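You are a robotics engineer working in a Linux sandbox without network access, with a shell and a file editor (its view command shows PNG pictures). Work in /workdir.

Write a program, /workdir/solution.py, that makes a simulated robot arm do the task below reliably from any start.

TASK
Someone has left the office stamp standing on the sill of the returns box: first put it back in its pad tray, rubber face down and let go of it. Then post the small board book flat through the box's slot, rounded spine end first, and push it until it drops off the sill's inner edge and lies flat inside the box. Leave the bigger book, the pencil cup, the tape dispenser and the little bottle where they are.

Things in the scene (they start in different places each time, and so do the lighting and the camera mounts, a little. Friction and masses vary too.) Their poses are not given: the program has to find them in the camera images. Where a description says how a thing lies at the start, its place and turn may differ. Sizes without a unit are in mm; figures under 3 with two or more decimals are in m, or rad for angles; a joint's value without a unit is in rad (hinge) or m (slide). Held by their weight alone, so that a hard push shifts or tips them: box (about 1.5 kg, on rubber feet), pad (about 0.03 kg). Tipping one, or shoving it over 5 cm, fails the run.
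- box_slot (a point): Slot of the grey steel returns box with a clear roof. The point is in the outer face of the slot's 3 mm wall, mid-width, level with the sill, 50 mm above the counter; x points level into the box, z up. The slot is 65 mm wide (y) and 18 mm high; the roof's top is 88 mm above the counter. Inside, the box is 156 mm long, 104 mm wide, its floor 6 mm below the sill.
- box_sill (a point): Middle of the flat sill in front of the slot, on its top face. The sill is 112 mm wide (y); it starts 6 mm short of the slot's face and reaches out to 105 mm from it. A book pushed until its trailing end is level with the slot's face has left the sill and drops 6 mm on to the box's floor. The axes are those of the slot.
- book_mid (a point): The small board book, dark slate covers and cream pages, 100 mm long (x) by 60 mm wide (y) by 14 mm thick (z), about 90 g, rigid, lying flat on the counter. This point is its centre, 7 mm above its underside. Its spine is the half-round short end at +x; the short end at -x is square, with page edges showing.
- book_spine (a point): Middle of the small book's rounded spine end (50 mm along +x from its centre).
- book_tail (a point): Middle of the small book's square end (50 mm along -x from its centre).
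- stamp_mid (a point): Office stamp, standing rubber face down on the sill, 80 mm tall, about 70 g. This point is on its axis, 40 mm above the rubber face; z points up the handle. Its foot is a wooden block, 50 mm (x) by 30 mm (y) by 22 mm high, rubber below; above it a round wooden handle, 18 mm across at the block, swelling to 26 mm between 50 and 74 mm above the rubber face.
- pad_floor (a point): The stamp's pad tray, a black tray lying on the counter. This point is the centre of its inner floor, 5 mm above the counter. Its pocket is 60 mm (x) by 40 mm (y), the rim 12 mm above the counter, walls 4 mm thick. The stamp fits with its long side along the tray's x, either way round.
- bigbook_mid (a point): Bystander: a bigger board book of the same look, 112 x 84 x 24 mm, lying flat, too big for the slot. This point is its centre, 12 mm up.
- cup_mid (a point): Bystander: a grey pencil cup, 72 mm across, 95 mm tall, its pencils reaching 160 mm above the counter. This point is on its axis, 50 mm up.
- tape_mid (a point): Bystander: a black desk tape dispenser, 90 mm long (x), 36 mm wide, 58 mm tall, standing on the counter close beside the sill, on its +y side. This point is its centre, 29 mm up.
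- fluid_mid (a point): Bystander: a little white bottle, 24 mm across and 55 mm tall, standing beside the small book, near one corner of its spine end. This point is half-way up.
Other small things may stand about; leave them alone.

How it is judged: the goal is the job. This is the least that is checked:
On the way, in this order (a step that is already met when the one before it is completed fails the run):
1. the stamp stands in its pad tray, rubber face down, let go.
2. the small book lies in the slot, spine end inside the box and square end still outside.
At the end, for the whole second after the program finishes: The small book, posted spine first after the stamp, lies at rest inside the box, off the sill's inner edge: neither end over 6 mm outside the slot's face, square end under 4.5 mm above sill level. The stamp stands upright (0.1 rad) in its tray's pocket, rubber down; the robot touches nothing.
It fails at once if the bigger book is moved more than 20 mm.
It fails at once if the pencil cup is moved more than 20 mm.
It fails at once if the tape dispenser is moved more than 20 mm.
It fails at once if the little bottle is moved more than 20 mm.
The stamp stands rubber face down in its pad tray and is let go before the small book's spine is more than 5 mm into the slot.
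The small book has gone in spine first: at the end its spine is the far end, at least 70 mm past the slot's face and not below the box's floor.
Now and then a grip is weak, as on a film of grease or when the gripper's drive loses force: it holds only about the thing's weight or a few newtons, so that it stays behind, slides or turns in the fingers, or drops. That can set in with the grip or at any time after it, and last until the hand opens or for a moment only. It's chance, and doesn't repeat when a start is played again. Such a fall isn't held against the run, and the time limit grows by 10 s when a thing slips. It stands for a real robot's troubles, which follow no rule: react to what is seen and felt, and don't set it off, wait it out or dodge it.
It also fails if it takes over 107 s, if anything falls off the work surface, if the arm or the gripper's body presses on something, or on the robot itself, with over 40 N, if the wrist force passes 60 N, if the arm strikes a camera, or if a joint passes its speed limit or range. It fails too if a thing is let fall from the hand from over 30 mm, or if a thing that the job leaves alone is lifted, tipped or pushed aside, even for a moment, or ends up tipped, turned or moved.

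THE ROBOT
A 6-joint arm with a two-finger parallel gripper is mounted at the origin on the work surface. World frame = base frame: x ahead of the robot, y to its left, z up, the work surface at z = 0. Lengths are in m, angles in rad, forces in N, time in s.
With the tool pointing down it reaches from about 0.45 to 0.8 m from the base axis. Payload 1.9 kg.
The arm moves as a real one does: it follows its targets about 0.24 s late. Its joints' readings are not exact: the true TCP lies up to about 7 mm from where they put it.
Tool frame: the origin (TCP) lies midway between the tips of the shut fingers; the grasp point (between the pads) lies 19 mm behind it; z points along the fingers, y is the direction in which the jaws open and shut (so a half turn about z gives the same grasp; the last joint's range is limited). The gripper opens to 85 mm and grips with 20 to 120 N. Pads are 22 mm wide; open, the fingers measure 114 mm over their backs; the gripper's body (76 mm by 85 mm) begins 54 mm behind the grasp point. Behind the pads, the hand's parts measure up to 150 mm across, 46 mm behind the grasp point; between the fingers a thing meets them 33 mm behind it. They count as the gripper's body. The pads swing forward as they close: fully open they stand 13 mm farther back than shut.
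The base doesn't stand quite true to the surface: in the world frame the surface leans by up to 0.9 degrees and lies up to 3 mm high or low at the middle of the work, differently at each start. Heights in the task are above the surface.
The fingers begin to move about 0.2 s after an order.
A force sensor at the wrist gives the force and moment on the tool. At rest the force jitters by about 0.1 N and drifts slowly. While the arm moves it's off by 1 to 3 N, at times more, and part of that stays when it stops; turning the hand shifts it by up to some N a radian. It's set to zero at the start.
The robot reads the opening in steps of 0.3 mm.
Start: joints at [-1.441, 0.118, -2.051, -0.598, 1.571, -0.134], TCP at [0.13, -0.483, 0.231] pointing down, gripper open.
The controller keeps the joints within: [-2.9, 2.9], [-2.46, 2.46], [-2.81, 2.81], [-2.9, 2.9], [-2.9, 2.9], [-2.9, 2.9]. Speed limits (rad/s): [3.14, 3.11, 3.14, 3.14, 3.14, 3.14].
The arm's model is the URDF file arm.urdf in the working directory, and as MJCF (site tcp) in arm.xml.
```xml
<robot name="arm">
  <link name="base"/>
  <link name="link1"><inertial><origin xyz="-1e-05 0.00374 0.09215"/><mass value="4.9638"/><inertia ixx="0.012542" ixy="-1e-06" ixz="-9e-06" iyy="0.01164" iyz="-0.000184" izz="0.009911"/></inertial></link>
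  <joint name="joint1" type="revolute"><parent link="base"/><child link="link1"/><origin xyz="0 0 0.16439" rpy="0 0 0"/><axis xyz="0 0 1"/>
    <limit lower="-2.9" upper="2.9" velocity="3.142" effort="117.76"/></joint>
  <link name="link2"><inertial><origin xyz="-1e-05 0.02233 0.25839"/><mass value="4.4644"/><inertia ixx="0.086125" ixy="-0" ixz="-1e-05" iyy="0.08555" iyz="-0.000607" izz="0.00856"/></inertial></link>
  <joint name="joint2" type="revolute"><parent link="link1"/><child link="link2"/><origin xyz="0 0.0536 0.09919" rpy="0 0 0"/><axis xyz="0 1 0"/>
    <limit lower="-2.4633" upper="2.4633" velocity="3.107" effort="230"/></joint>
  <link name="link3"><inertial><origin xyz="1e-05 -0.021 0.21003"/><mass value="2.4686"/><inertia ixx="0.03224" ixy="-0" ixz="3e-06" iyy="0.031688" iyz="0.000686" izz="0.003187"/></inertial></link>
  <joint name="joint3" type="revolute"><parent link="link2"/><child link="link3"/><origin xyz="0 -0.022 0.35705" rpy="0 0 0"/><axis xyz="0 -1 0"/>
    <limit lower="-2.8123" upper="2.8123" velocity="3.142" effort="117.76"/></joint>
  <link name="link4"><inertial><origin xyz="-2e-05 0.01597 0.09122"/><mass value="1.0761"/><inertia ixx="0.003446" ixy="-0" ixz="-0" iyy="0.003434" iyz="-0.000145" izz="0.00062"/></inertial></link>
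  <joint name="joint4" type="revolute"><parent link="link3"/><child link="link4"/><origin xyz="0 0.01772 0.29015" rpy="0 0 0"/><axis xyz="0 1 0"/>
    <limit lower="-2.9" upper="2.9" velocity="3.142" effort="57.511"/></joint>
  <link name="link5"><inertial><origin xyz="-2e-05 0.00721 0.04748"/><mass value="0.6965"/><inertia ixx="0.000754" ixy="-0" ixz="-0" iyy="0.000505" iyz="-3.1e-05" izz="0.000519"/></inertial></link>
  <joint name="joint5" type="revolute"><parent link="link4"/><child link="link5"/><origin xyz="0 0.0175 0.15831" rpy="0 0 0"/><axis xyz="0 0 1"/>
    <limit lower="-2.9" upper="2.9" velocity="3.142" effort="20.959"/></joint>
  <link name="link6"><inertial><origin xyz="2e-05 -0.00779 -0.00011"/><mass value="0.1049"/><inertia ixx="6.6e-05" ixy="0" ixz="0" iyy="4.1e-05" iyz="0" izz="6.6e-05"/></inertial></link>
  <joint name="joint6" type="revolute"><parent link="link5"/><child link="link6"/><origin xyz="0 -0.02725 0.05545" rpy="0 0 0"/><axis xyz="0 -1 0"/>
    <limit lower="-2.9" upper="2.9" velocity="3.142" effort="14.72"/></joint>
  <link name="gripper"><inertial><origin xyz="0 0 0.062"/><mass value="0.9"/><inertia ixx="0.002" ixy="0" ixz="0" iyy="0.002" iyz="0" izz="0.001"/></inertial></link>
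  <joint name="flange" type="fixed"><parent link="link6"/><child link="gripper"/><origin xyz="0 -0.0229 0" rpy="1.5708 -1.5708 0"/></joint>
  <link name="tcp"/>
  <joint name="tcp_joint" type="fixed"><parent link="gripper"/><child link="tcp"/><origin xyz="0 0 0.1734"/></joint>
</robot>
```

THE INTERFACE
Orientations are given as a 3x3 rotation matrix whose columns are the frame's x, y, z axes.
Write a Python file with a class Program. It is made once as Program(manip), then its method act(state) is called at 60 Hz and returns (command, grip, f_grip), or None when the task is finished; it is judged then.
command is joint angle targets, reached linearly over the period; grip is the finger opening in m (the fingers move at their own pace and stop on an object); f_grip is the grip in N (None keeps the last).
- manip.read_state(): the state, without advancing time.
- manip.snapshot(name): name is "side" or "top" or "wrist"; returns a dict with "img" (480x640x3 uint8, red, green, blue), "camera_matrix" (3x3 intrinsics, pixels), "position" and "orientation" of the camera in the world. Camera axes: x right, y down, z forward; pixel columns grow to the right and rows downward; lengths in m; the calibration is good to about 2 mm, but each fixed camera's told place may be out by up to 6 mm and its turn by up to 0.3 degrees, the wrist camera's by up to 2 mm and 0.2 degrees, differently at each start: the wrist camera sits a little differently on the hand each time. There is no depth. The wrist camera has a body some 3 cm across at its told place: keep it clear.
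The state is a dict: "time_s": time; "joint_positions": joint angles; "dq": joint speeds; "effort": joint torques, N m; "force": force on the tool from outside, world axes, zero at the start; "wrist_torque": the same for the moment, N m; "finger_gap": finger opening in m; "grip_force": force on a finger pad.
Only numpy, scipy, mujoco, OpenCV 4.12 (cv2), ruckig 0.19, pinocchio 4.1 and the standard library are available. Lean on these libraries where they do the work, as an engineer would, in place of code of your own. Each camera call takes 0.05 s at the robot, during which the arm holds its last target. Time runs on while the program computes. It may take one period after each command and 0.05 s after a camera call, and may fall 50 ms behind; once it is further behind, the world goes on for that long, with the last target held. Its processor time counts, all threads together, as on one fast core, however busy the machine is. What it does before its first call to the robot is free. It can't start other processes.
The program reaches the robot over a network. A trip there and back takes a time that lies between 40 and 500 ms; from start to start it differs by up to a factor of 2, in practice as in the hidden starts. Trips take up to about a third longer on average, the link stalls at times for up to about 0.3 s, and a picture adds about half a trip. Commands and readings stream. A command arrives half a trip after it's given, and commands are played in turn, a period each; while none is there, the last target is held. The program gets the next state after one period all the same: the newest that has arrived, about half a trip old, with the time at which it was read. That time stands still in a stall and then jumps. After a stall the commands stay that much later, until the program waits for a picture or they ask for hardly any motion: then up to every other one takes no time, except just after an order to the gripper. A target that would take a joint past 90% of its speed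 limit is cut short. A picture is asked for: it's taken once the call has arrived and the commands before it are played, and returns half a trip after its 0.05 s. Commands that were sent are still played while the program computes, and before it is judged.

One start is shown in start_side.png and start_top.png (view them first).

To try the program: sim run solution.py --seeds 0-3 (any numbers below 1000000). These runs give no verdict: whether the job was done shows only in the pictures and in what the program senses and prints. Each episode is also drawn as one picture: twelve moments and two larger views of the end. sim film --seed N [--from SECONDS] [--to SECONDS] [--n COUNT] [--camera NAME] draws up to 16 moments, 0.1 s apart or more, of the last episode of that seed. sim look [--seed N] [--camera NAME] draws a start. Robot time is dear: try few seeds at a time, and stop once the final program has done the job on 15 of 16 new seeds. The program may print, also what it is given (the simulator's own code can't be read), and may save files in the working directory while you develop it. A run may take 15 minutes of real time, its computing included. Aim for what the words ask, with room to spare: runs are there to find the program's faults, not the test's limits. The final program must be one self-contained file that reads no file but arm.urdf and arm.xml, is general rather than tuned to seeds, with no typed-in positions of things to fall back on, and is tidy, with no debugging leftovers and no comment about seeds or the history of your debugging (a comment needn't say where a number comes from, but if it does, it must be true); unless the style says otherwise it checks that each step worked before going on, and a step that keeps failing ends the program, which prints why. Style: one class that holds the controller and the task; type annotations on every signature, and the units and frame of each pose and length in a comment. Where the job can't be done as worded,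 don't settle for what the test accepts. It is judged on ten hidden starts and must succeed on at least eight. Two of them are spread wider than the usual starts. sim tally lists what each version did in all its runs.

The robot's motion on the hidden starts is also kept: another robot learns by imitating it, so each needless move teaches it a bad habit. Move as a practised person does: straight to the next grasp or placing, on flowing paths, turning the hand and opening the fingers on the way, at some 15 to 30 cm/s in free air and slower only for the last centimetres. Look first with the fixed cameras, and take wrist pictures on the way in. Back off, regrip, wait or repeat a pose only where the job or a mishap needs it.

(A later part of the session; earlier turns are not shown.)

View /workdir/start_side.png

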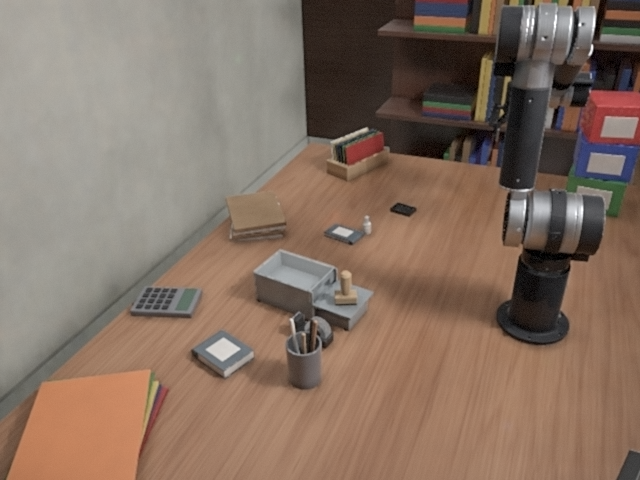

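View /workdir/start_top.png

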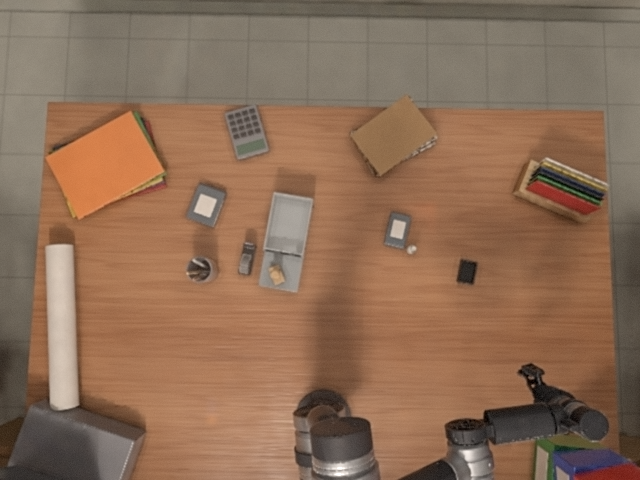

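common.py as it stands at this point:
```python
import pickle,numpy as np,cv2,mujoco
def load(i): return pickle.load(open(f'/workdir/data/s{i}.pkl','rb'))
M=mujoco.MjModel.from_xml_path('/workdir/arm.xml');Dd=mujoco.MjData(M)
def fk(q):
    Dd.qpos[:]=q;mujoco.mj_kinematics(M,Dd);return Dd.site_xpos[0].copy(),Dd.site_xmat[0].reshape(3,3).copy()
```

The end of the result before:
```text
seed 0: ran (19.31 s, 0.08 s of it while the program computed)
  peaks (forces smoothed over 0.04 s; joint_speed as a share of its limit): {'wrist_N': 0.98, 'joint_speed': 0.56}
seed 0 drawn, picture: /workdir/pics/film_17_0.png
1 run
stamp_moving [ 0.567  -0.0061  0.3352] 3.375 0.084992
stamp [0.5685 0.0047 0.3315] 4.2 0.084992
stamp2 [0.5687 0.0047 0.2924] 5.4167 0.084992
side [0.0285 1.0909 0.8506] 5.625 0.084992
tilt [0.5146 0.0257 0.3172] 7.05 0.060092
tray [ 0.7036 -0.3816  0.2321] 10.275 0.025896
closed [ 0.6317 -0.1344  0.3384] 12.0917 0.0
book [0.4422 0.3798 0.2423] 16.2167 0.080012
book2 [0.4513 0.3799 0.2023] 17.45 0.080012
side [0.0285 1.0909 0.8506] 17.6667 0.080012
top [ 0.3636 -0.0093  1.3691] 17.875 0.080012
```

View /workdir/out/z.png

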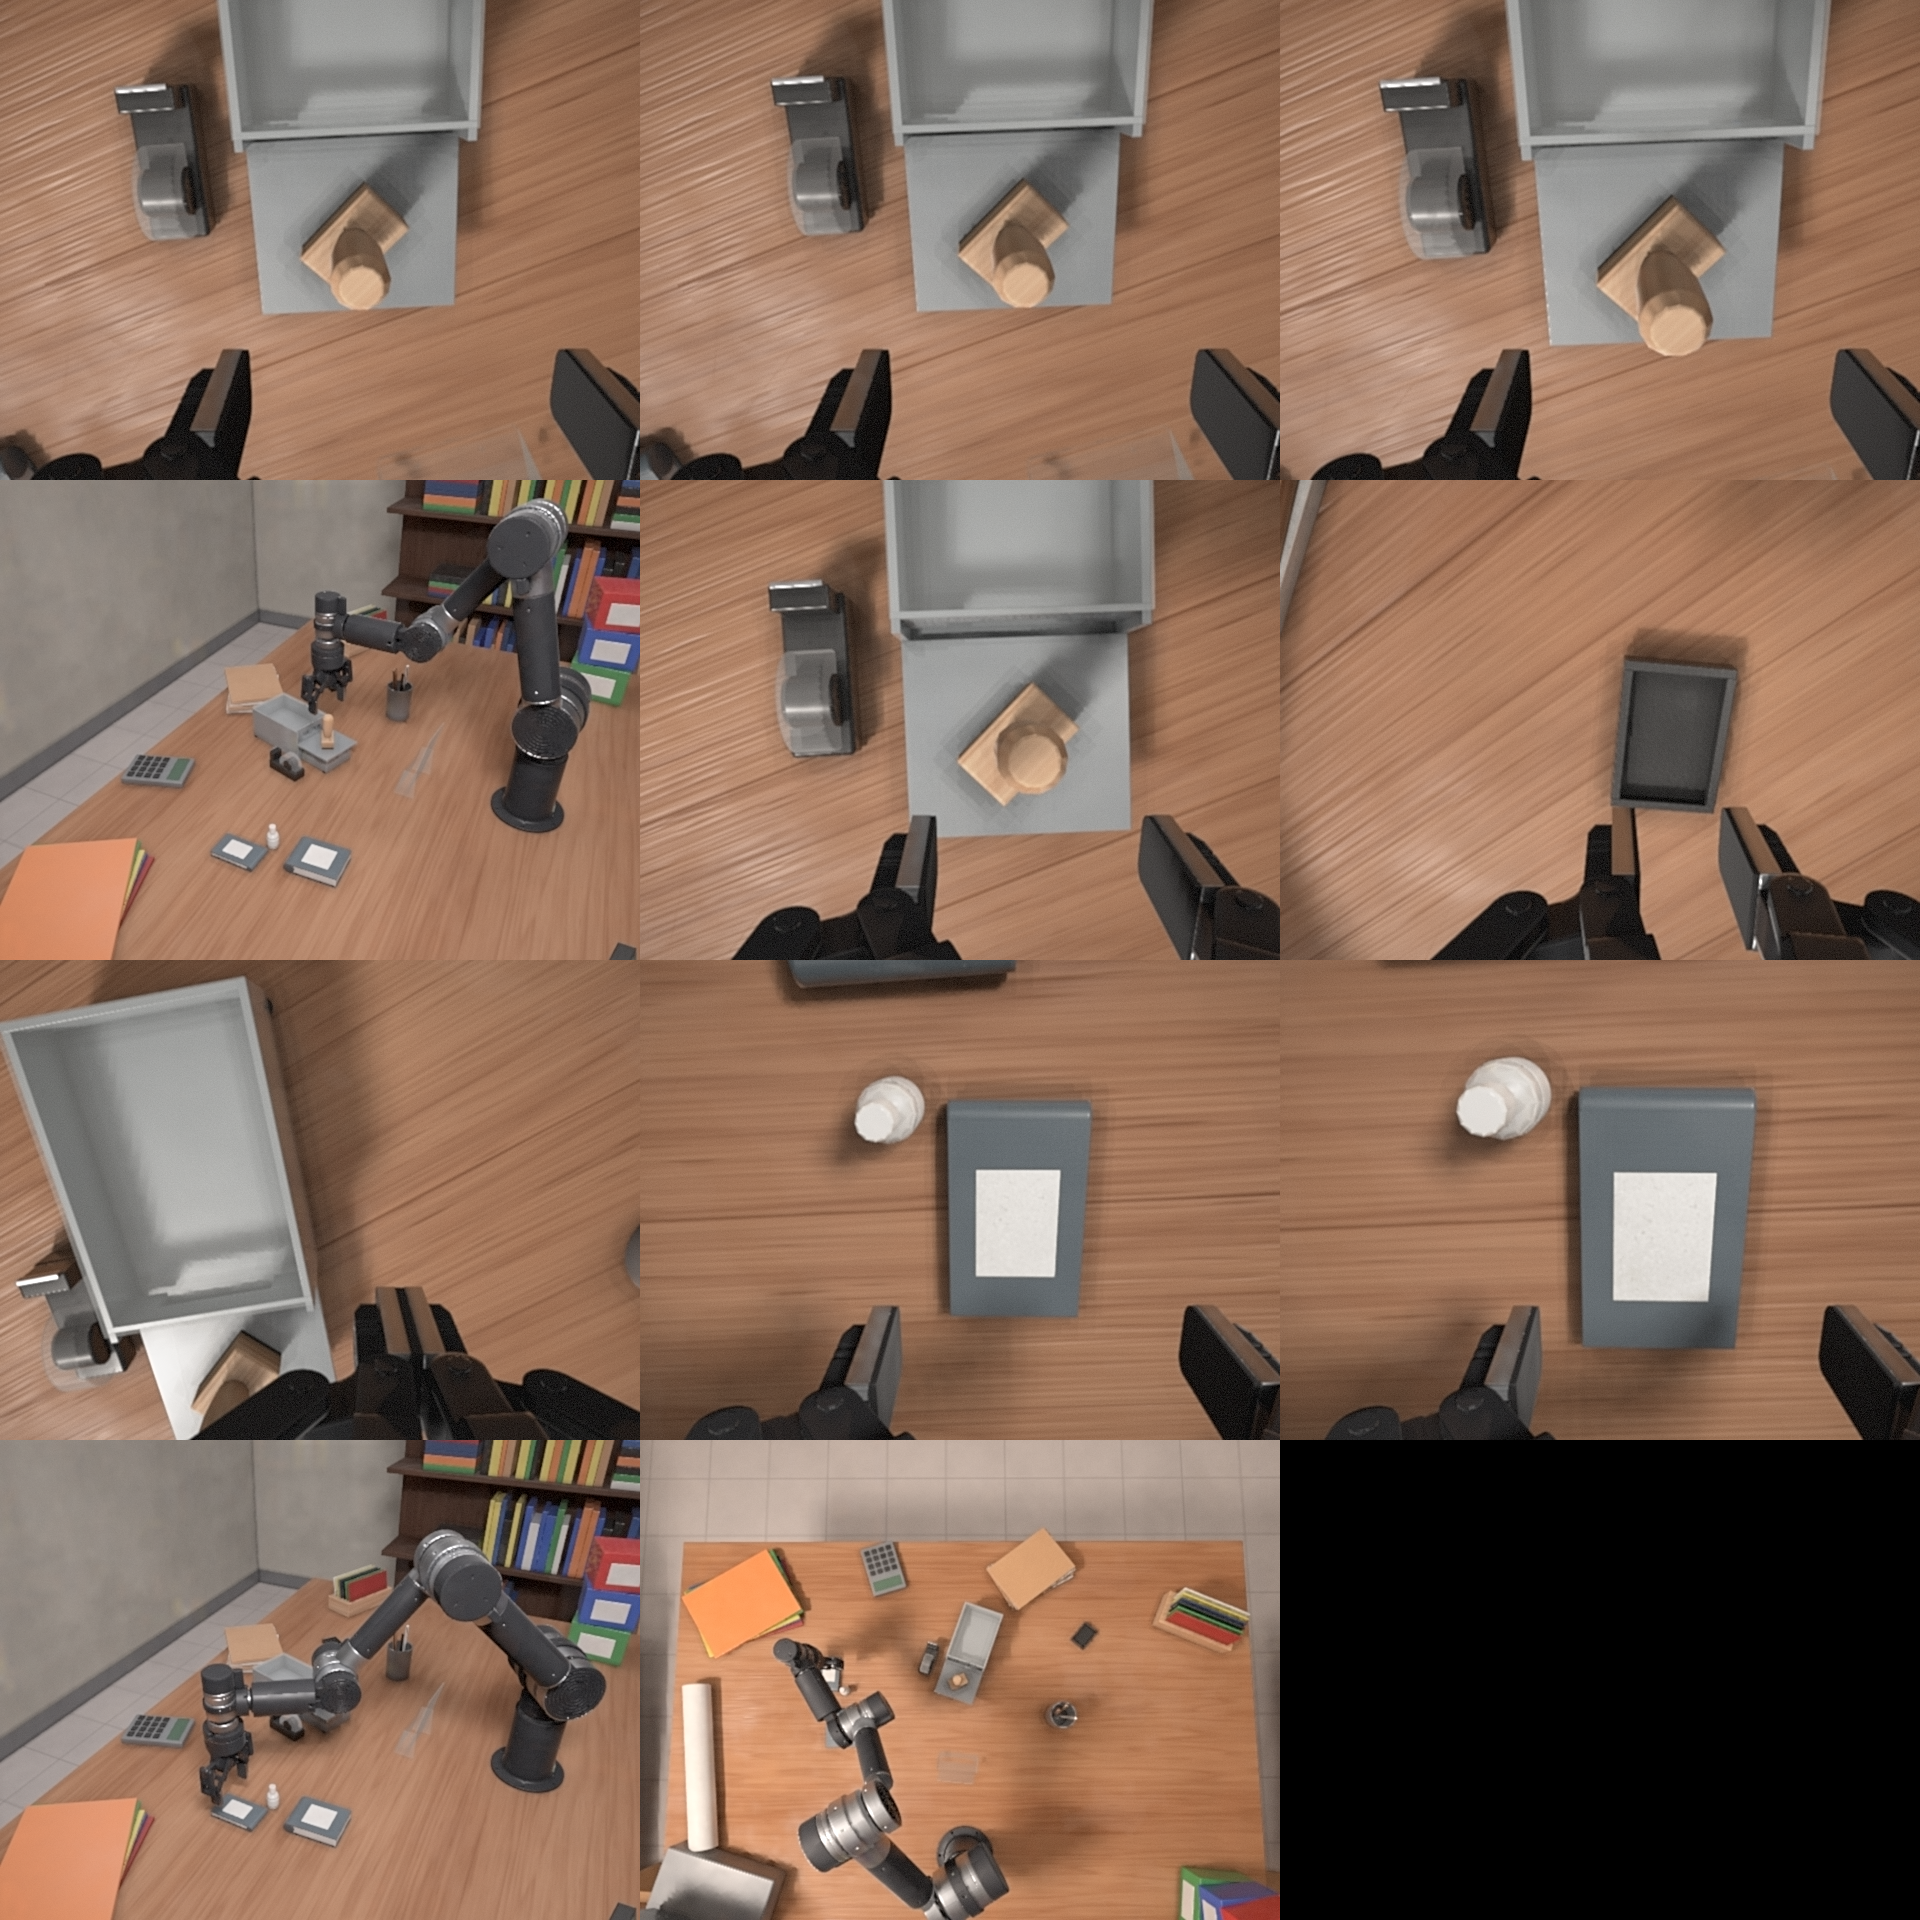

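```bash
cd /workdir; python - <<'E'
from common import *
np.set_printoptions(precision=2,suppress=True,linewidth=150)
P,L=pickle.load(open('data/ex0.pkl','rb'))
for i in list(range(150,300,6))+list(range(300,len(L),30)):
    st,q,g=L[i];print(i,round(st['time_s'],3),(fk(q)[0]*1000),(fk(st['joint_positions'])[0]-fk(q)[0])*1000,st['force'],round(st['finger_gap']*1000,1),g,round(st['grip_force'],1))
a=cv2.resize(P[4]['img'][90:380,220:620],None,fx=4,fy=4,interpolation=cv2.INTER_CUBIC)
b=cv2.resize(P[2]['img'][100:400,200:600],None,fx=4,fy=4,interpolation=cv2.INTER_CUBIC)
cv2.imwrite('out/z.png',np.vstack([a,b])[...,::-1])
E
```

View /workdir/out/z.png

```text
150 2.45 [474.12 -80.51 211.91] [ -14.35 -105.49   22.82] [-1.49  0.55 -0.44] 85.0 0.085 0.0
156 2.55 [478.19 -51.95 205.49] [ -14.37 -107.46   23.29] [-1.65 -0.41  0.06] 85.0 0.085 0.0
162 2.642 [481.7  -27.28 199.95] [ -13.96 -105.5    23.08] [-1.34 -0.5  -0.63] 85.0 0.085 0.0
168 2.75 [484.47  -7.79 195.57] [-11.83 -92.67  22.19] [-0.23  1.47 -1.71] 85.0 0.085 0.0
174 2.85 [486.41   5.83 192.51] [ -9.64 -77.36  19.27] [-0.72 -1.31  1.02] 85.0 0.085 0.0
180 2.95 [487.52  13.64 190.75] [ -7.31 -58.86  14.95] [-0.5   0.23  0.59] 85.0 0.085 0.0
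186 3.05 [487.95  16.65 190.08] [ -4.92 -39.65  10.52] [-1.83 -1.03  1.25] 85.0 0.085 0.0
192 3.142 [488.  17. 190.] [ -3.04 -24.09   6.96] [-1.42  0.28  0.  ] 85.0 0.085 0.0
198 3.475 [488.  17. 190.] [-0.31 -1.81  0.72] [-1.62 -0.13 -0.21] 85.0 0.085 0.0
204 3.575 [488.  17. 190.] [-0.17 -0.98  0.38] [-1.65 -0.39 -0.16] 85.0 0.085 0.0
210 3.667 [488.  17. 190.] [-0.11 -0.63  0.22] [-1.68 -0.39 -0.25] 85.0 0.085 0.0
216 3.775 [488.  17. 190.] [-0.08 -0.4   0.1 ] [-1.64 -0.4  -0.12] 85.0 0.085 0.0
222 3.875 [488.  17. 190.] [-0.08 -0.24  0.02] [-1.53 -0.41 -0.12] 85.0 0.085 0.0
228 3.967 [488.    17.   189.99] [-0.08 -0.14 -0.02] [-1.69 -0.4  -0.22] 85.0 0.085 0.0
234 4.3 [488.    17.   187.85] [-0.09  0.    2.07] [-1.64 -0.32 -0.03] 85.0 0.085 0.0
240 4.4 [488.    17.   179.89] [-0.09  0.01 10.02] [-1.76 -0.29  0.01] 85.0 0.085 0.0
246 4.5 [488.    17.   167.92] [ 0.07  0.   22.01] [-1.61 -0.32 -0.15] 85.0 0.085 0.0
252 4.6 [488.    17.   156.82] [ 0.79 -0.06 32.21] [-1.24 -0.12  0.41] 85.0 0.085 0.0
258 4.692 [488.    17.   150.86] [ 0.9  -0.07 33.46] [-2.06 -1.28  0.75] 85.0 0.085 0.0
264 4.8 [488.  17. 150.] [ 0.58 -0.04 24.11] [-1.96 -0.83 -0.46] 85.0 0.085 0.0
270 4.892 [488.  17. 150.] [ 0.22 -0.   14.43] [-1.3  -0.71  0.24] 85.0 0.085 0.0
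276 5.0 [488.  17. 150.] [-0.32  0.05  5.53] [-1.05 -0.84 -0.42] 85.0 0.085 0.0
282 5.092 [488.  17. 150.] [-0.34  0.06  2.06] [-1.78 -0.31 -0.76] 85.0 0.085 0.0
288 5.192 [488.  17. 150.] [0.03 0.02 1.12] [-1.73 -0.81 -0.1 ] 85.0 0.06 0.0
294 5.725 [487.56  17.17 150.25] [ 0.49 -0.16 -0.14] [-1.53 -0.52  0.13] 85.0 0.06 0.0
300 5.825 [485.72  17.89 151.27] [ 2.31 -0.87 -1.2 ] [-1.56 -0.49 -0.03] 85.0 0.06 0.0
330 6.333 [470.17  23.93 159.9 ] [11.29 -3.77 -5.41] [-2.36 -1.06  0.76] 60.1 0.06 0.0
360 6.833 [470.    23.99 160.  ] [ 0.2   0.17 -0.58] [-1.53 -0.48 -0.27] 60.1 0.026 0.0
390 7.558 [512.5  -41.87 181.25] [-40.6   60.55 -23.3 ] [-1.62  0.72 -1.2 ] 32.9 0.026 0.0
420 8.058 [ 550. -100.  200.] [-17.83  32.6  -10.79] [-1.05 -0.01 -0.59] 25.9 0.026 0.0
450 8.55 [ 565.19 -149.06  178.58] [-14.61  47.54  19.57] [-1.31 -0.19 -0.1 ] 25.9 0.026 0.0
480 9.058 [ 607.86 -286.92  118.41] [-31.43 102.24  43.75] [-2.89 -0.98  0.71] 25.9 0.026 0.0
510 9.558 [ 627.9  -351.67   90.14] [-11.1   36.95  15.87] [-0.35 -0.82 -0.54] 25.9 0.026 0.0
540 10.058 [ 628. -352.   90.] [-0.25  1.15  0.64] [-1.11  0.3   0.01] 25.9 0.0 0.0
570 10.767 [ 612.81 -302.94  111.42] [ 13.37 -47.66 -22.03] [-1.57 -0.91  0.25] 1.0 0.0 0.0
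600 11.267 [ 570.14 -165.08  171.59] [  31.44 -106.23  -46.55] [-1.78 -0.67  0.85] 0.0 0.0 0.0
630 11.775 [ 550.1  -100.33  199.86] [ 13.15 -39.99 -15.03] [-1.8  -0.92  1.03] 0.0 0.0 0.0
660 12.5 [548.6  -75.25 200.  ] [  1.43 -24.4   -0.29] [-1.36  0.02  0.  ] 12.0 0.08 0.0
690 13.0 [540.29  71.23 200.  ] [   5.81 -115.36   -1.16] [-1.43 -2.97  0.26] 80.0 0.08 0.0
720 13.492 [528.85 273.14 200.  ] [   8.6  -149.81    1.12] [-4.   -1.29 -0.54] 80.0 0.08 0.0
750 13.992 [522.49 385.38 200.  ] [  3.86 -75.35   1.17] [-3.34 -2.51  2.8 ] 80.0 0.08 0.0
780 14.492 [522.   394.   196.45] [-1.09 -4.73  4.41] [-0.83 -2.75  0.31] 80.0 0.08 0.0
810 15.0 [522.   394.   140.45] [ 1.15  0.24 47.29] [-1.03 -4.16 -0.22] 80.0 0.08 0.0
840 15.492 [522.   394.   100.24] [ 0.98  0.17 25.93] [ 0.11 -3.18  0.84] 80.0 0.08 0.0
870 16.0 [522.   394.    99.99] [0.71 0.01 1.45] [ 1.22 -2.37  0.31] 80.0 0.08 0.0
900 16.725 [531.78 394.    60.86] [-9.38  0.41 35.2 ] [ 1.13 -1.69  0.28] 80.0 0.08 0.0
```

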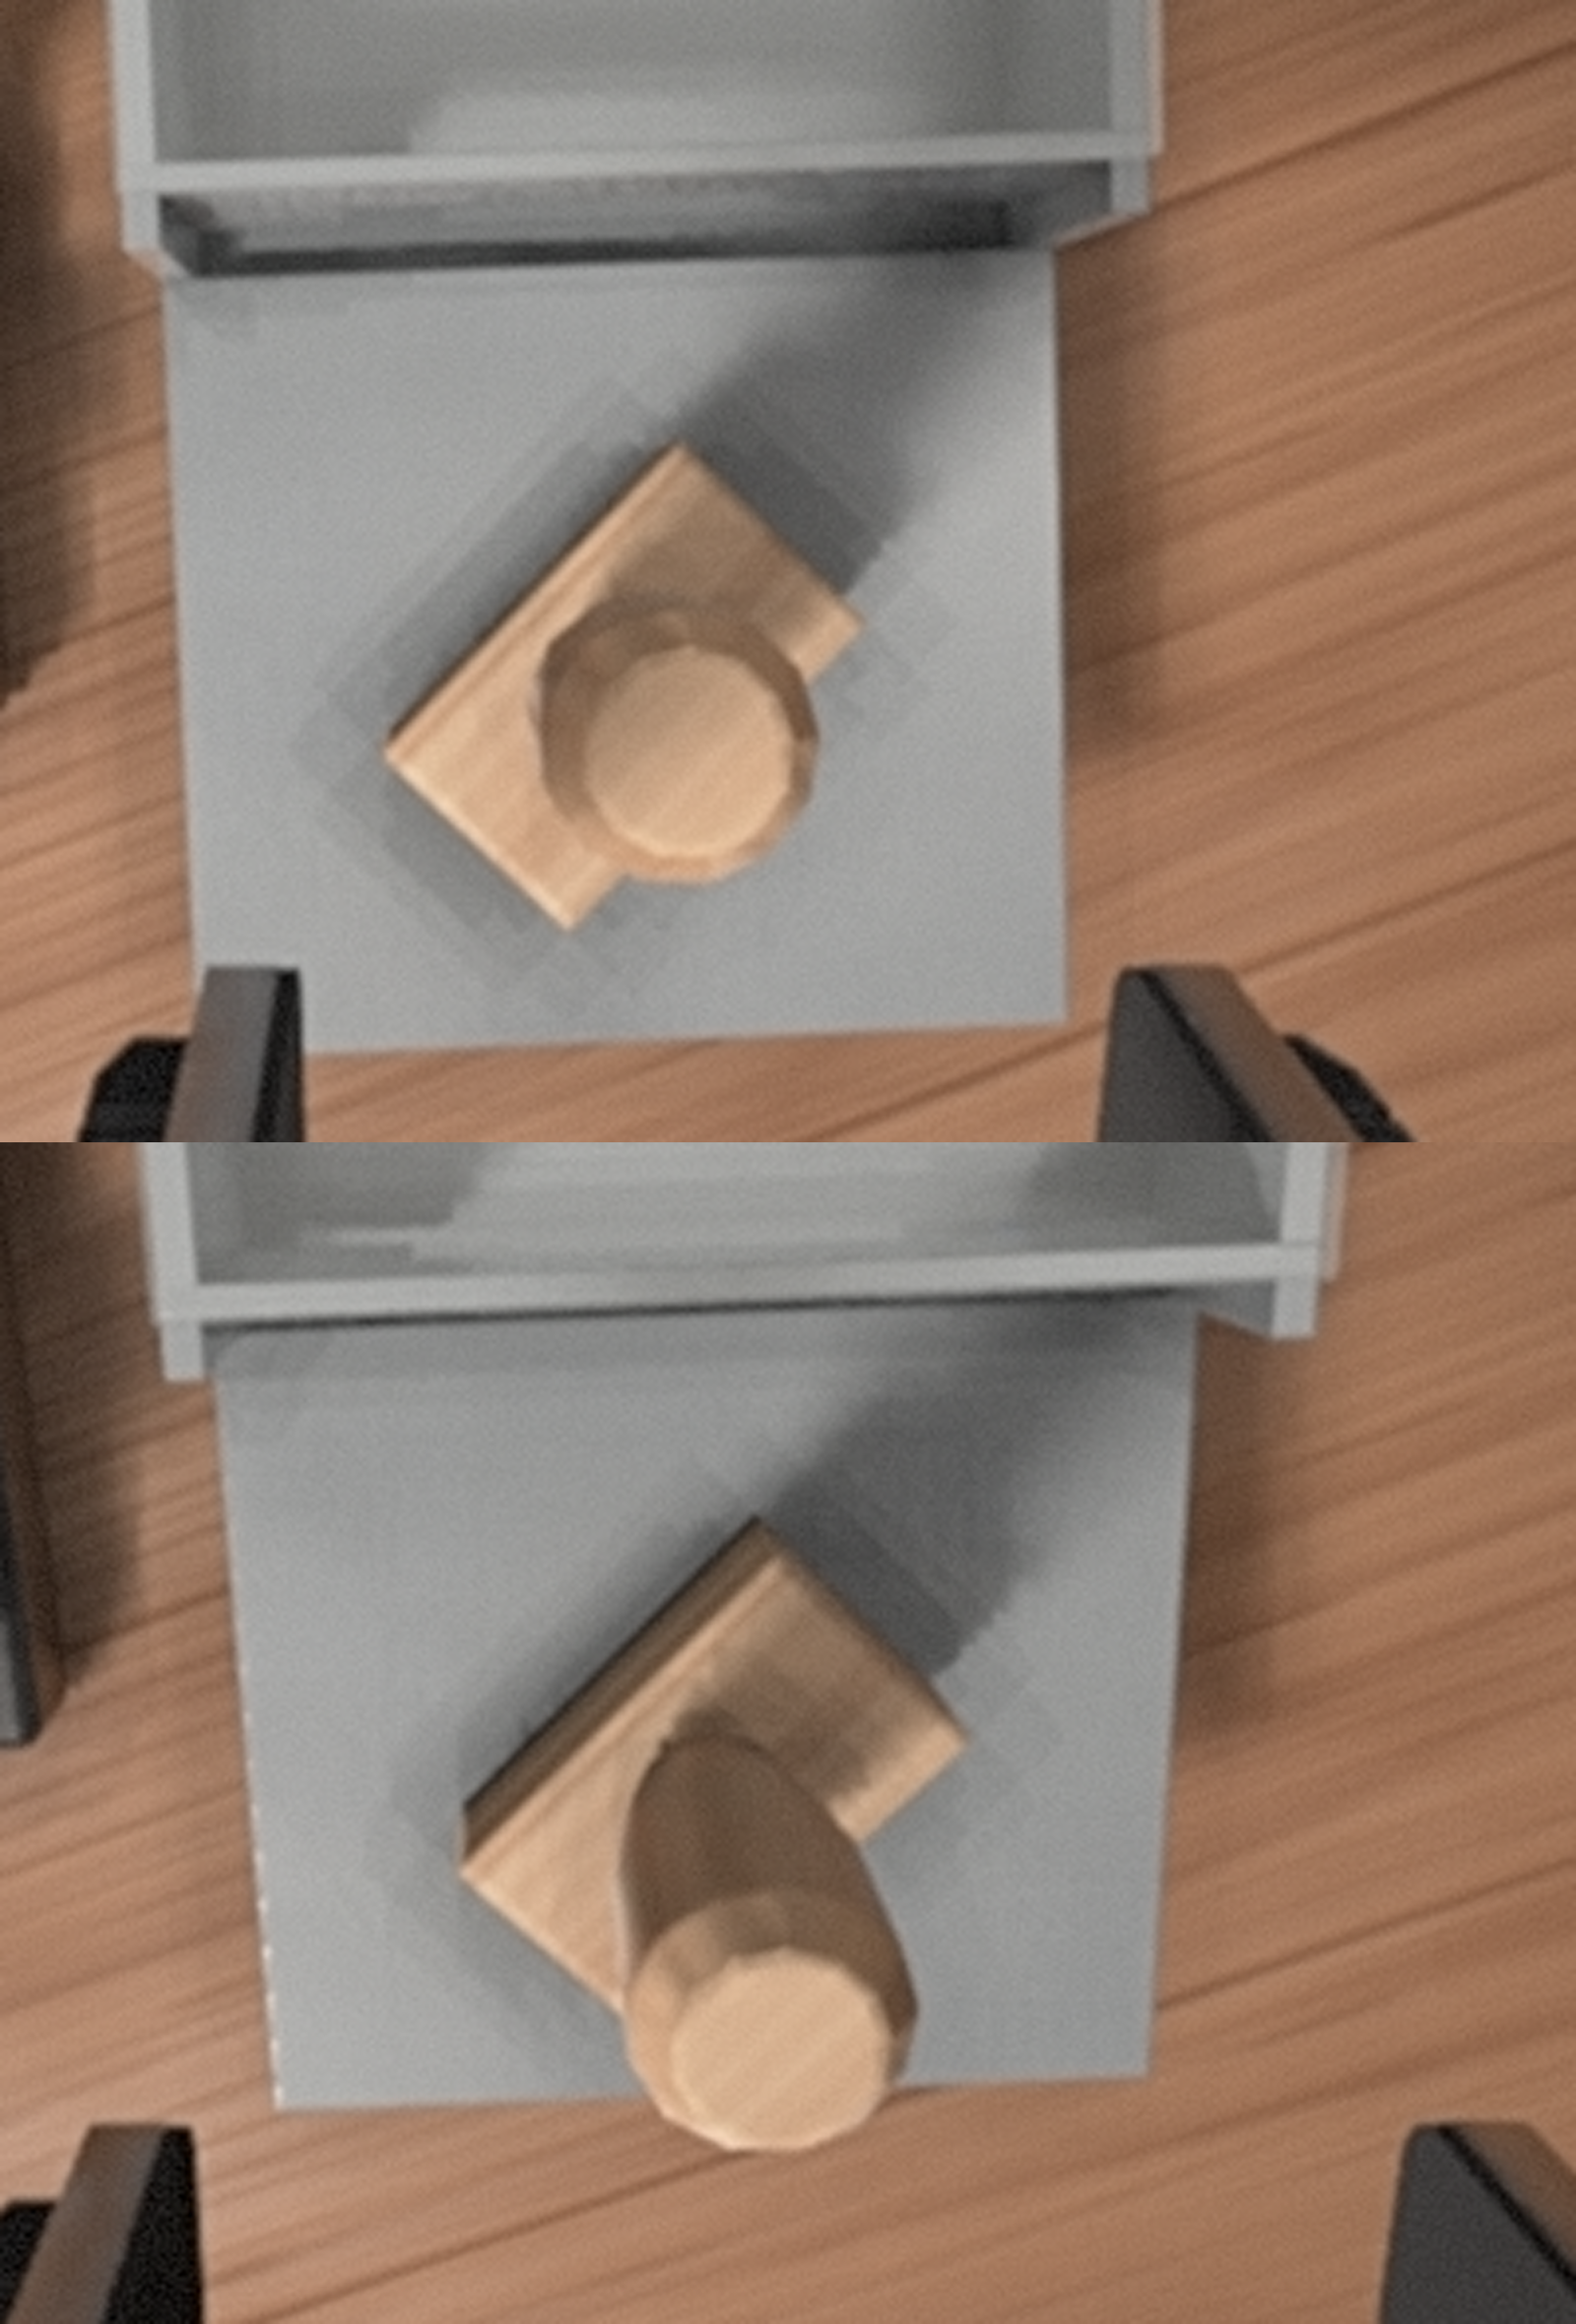

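```bash
cd /workdir; cat >> common.py <<'E'
def proj(v,P):
    c=(np.asarray(P,float)-v['position'])@v['orientation']@v['camera_matrix'].T;return c[...,:2]/c[...,2:]
def ray(v,u): return v['orientation']@np.linalg.solve(v['camera_matrix'],[u[0],u[1],1.])
def back(v,u,z): r=ray(v,u);return v['position']+r*(z-v['position'][2])/r[2]
def tri(vs,us):
    A=0;b=0
    for v,u in zip(vs,us):
        r=ray(v,u);r/=np.linalg.norm(r);N=np.eye(3)-np.outer(r,r);A=A+N;b=b+N@v['position']
    return np.linalg.solve(A,b)
np.set_printoptions(precision=4,suppress=True,linewidth=160)
E
python - <<'E'
from common import *
P,L=pickle.load(open('data/ex0.pkl','rb'))
d=load(0)
u=np.array([150+1475/5,180+(1160-850)/5])
for z in (.1,.12,.14,.16): p=back(d['side'],u,z);print(p,proj(d['top'],p))
print(back(d['side'],(150+1225/5,180+(1505-850)/5),0),back(d['side'],(150+1315/5,180+(1545-850)/5),0))
o=[]
for k,box in ((9,(170,130,470,380)),(10,(120,180,330,400))):
    v=P[k];fk(v['st']['joint_positions']);s=5 if k==9 else 6
    im=cv2.resize(v['img'][box[1]:box[3],box[0]:box[2]],None,fx=s,fy=s,interpolation=cv2.INTER_CUBIC)
    for b in range(3,8):
        p=Dd.xpos[b];R=Dd.xmat[b].reshape(3,3)
        for ax,c in zip(R.T,((255,0,0),(0,255,0),(0,128,255))):
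            for t in (.01,.02,.03,.04,.05):
                cv2.circle(im,tuple(((proj(v,p+t*ax)+.5-box[:2])*s).astype(int).tolist()),3,c,-1)
        cv2.circle(im,tuple(((proj(v,p)+.5-box[:2])*s).astype(int).tolist()),5,(255,255,0),-1)
        print(b,p,s*v['camera_matrix'][0,0]/((p-v['position'])@v['orientation'][:,2])/1000,'px/mm')
    o.append(cv2.copyMakeBorder(im,0,0,0,1500-im.shape[1],0))
cv2.imwrite('out/z.png',np.vstack(o)[...,::-1])
E
```

View /workdir/out/z.png

```text
[ 0.2258 -0.1162  0.1   ] [368.3112 337.8898]
[ 0.2206 -0.084   0.12  ] [356.7406 340.8487]
[ 0.2153 -0.0519  0.14  ] [344.7814 343.9069]
[ 0.2101 -0.0197  0.16  ] [332.4137 347.0697]
[0.2857 0.0692 0.    ] [0.2393 0.0793 0.    ]
3 [0.2078 0.1603 0.5078] 2.9724599641636895 px/mm
4 [0.3572 0.2697 0.2837] 2.7253207102457617 px/mm
5 [0.4843 0.3657 0.2838] 2.809570833821422 px/mm
6 [0.532  0.394  0.2565] 2.7852978472406367 px/mm
7 [0.532  0.394  0.2336] 2.75197843213507 px/mm
3 [0.2078 0.1603 0.5077] 3.3339097956811115 px/mm
4 [0.3572 0.2697 0.2836] 2.5953014099884255 px/mm
5 [0.4843 0.3657 0.2836] 2.5619583753488318 px/mm
6 [0.532  0.394  0.2564] 2.488464739511835 px/mm
7 [0.532  0.394  0.2335] 2.4391711612306453 px/mm
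```

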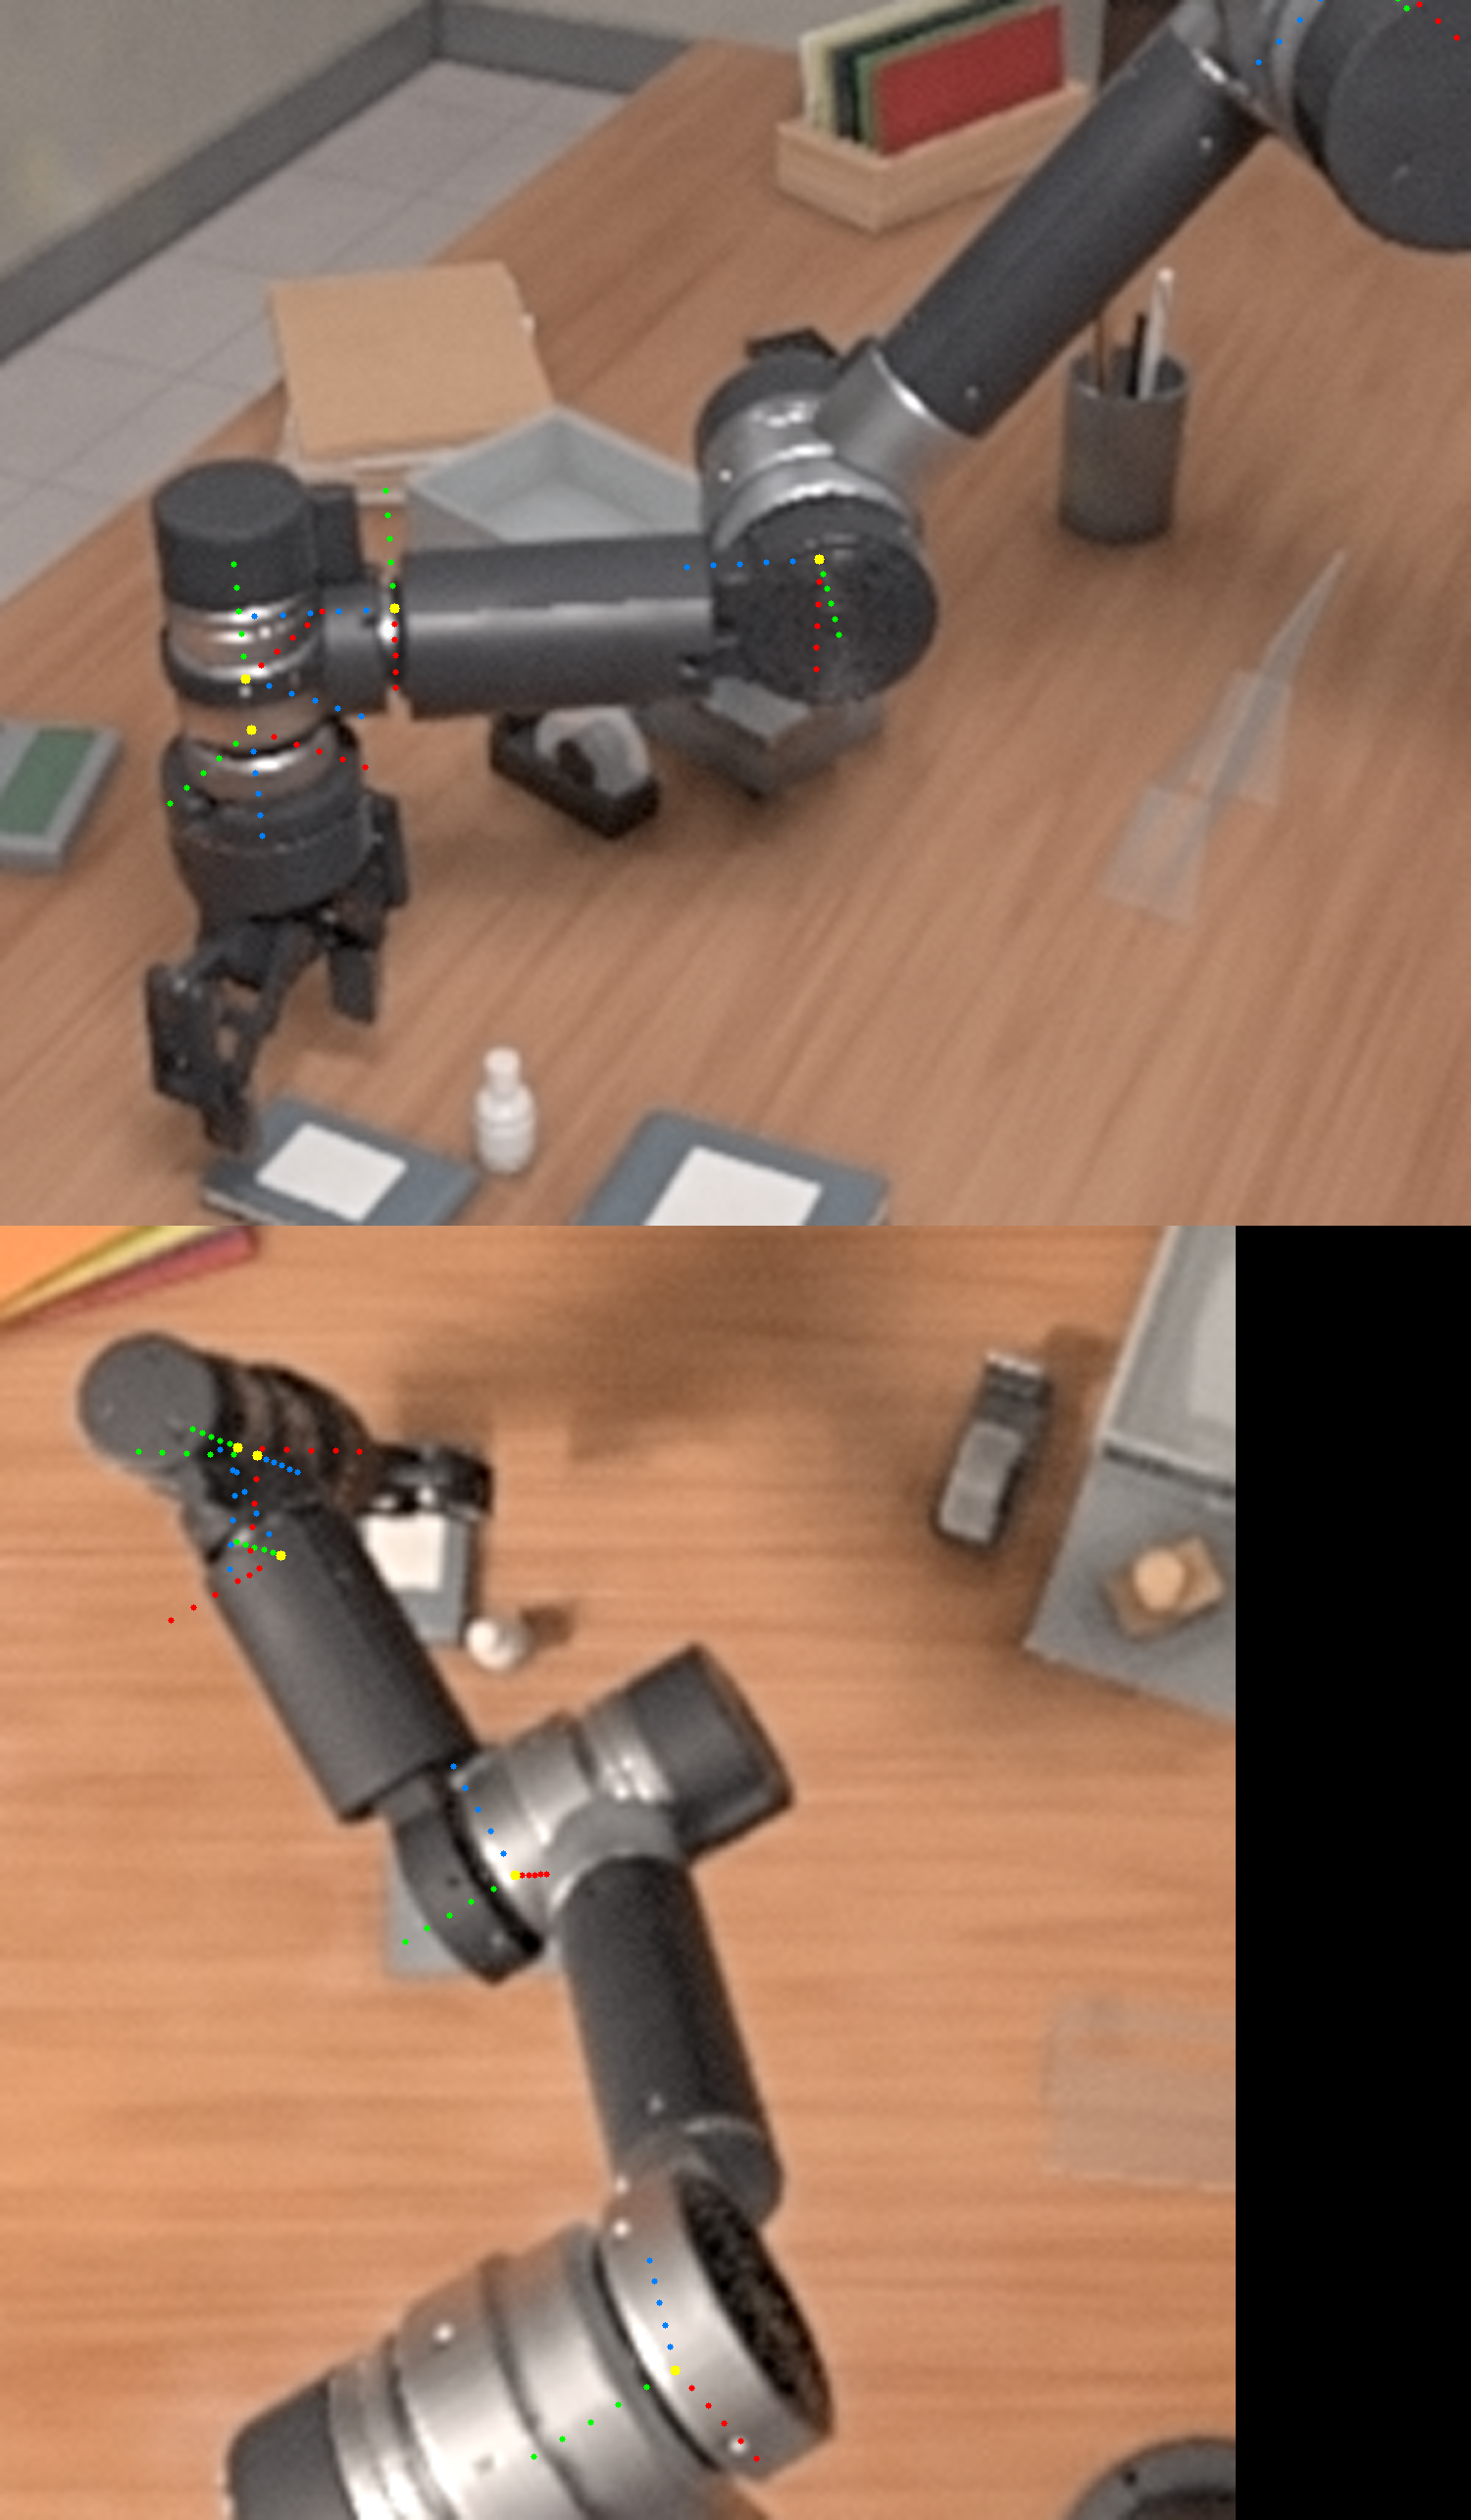

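```bash
cd /workdir; python - <<'E'
from common import *
P,L=pickle.load(open('data/ex0.pkl','rb'))
o=[]
for i in (0,1,6,11,12,13):
    d=load(i);v=d['wrist'];p,R=fk(d['st']['joint_positions']);g=d['st']['finger_gap']
    row=[]
    for sg,x0 in ((-1,165),(1,520)):
        s=6;y0=335
        im=cv2.resize(v['img'][y0:y0+130,x0:x0+120],None,fx=s//2*2-2,fy=4,interpolation=cv2.INTER_CUBIC);s=4
        im=(255*(im/255.)**.7).astype('u1')
        for x in(-.011,.011):
          for y in (0,.0075):
            for z in (0,-.0375):
                u=proj(v,p+R@[x,sg*(g/2+y),z-.0131]);cv2.circle(im,tuple(((u+.5-[x0,y0])*s).astype(int).tolist()),2,(0,255,0),-1)
        row.append(im)
    o.append(np.hstack(row));print(g)
cv2.imwrite('out/z.png',np.vstack([np.hstack(o[i:i+2]) for i in (0,2,4)])[...,::-1])
E
```

View /workdir/out/z.png

```text
0.085324
0.085324
0.085324
0.085324
0.085324
0.085324
```

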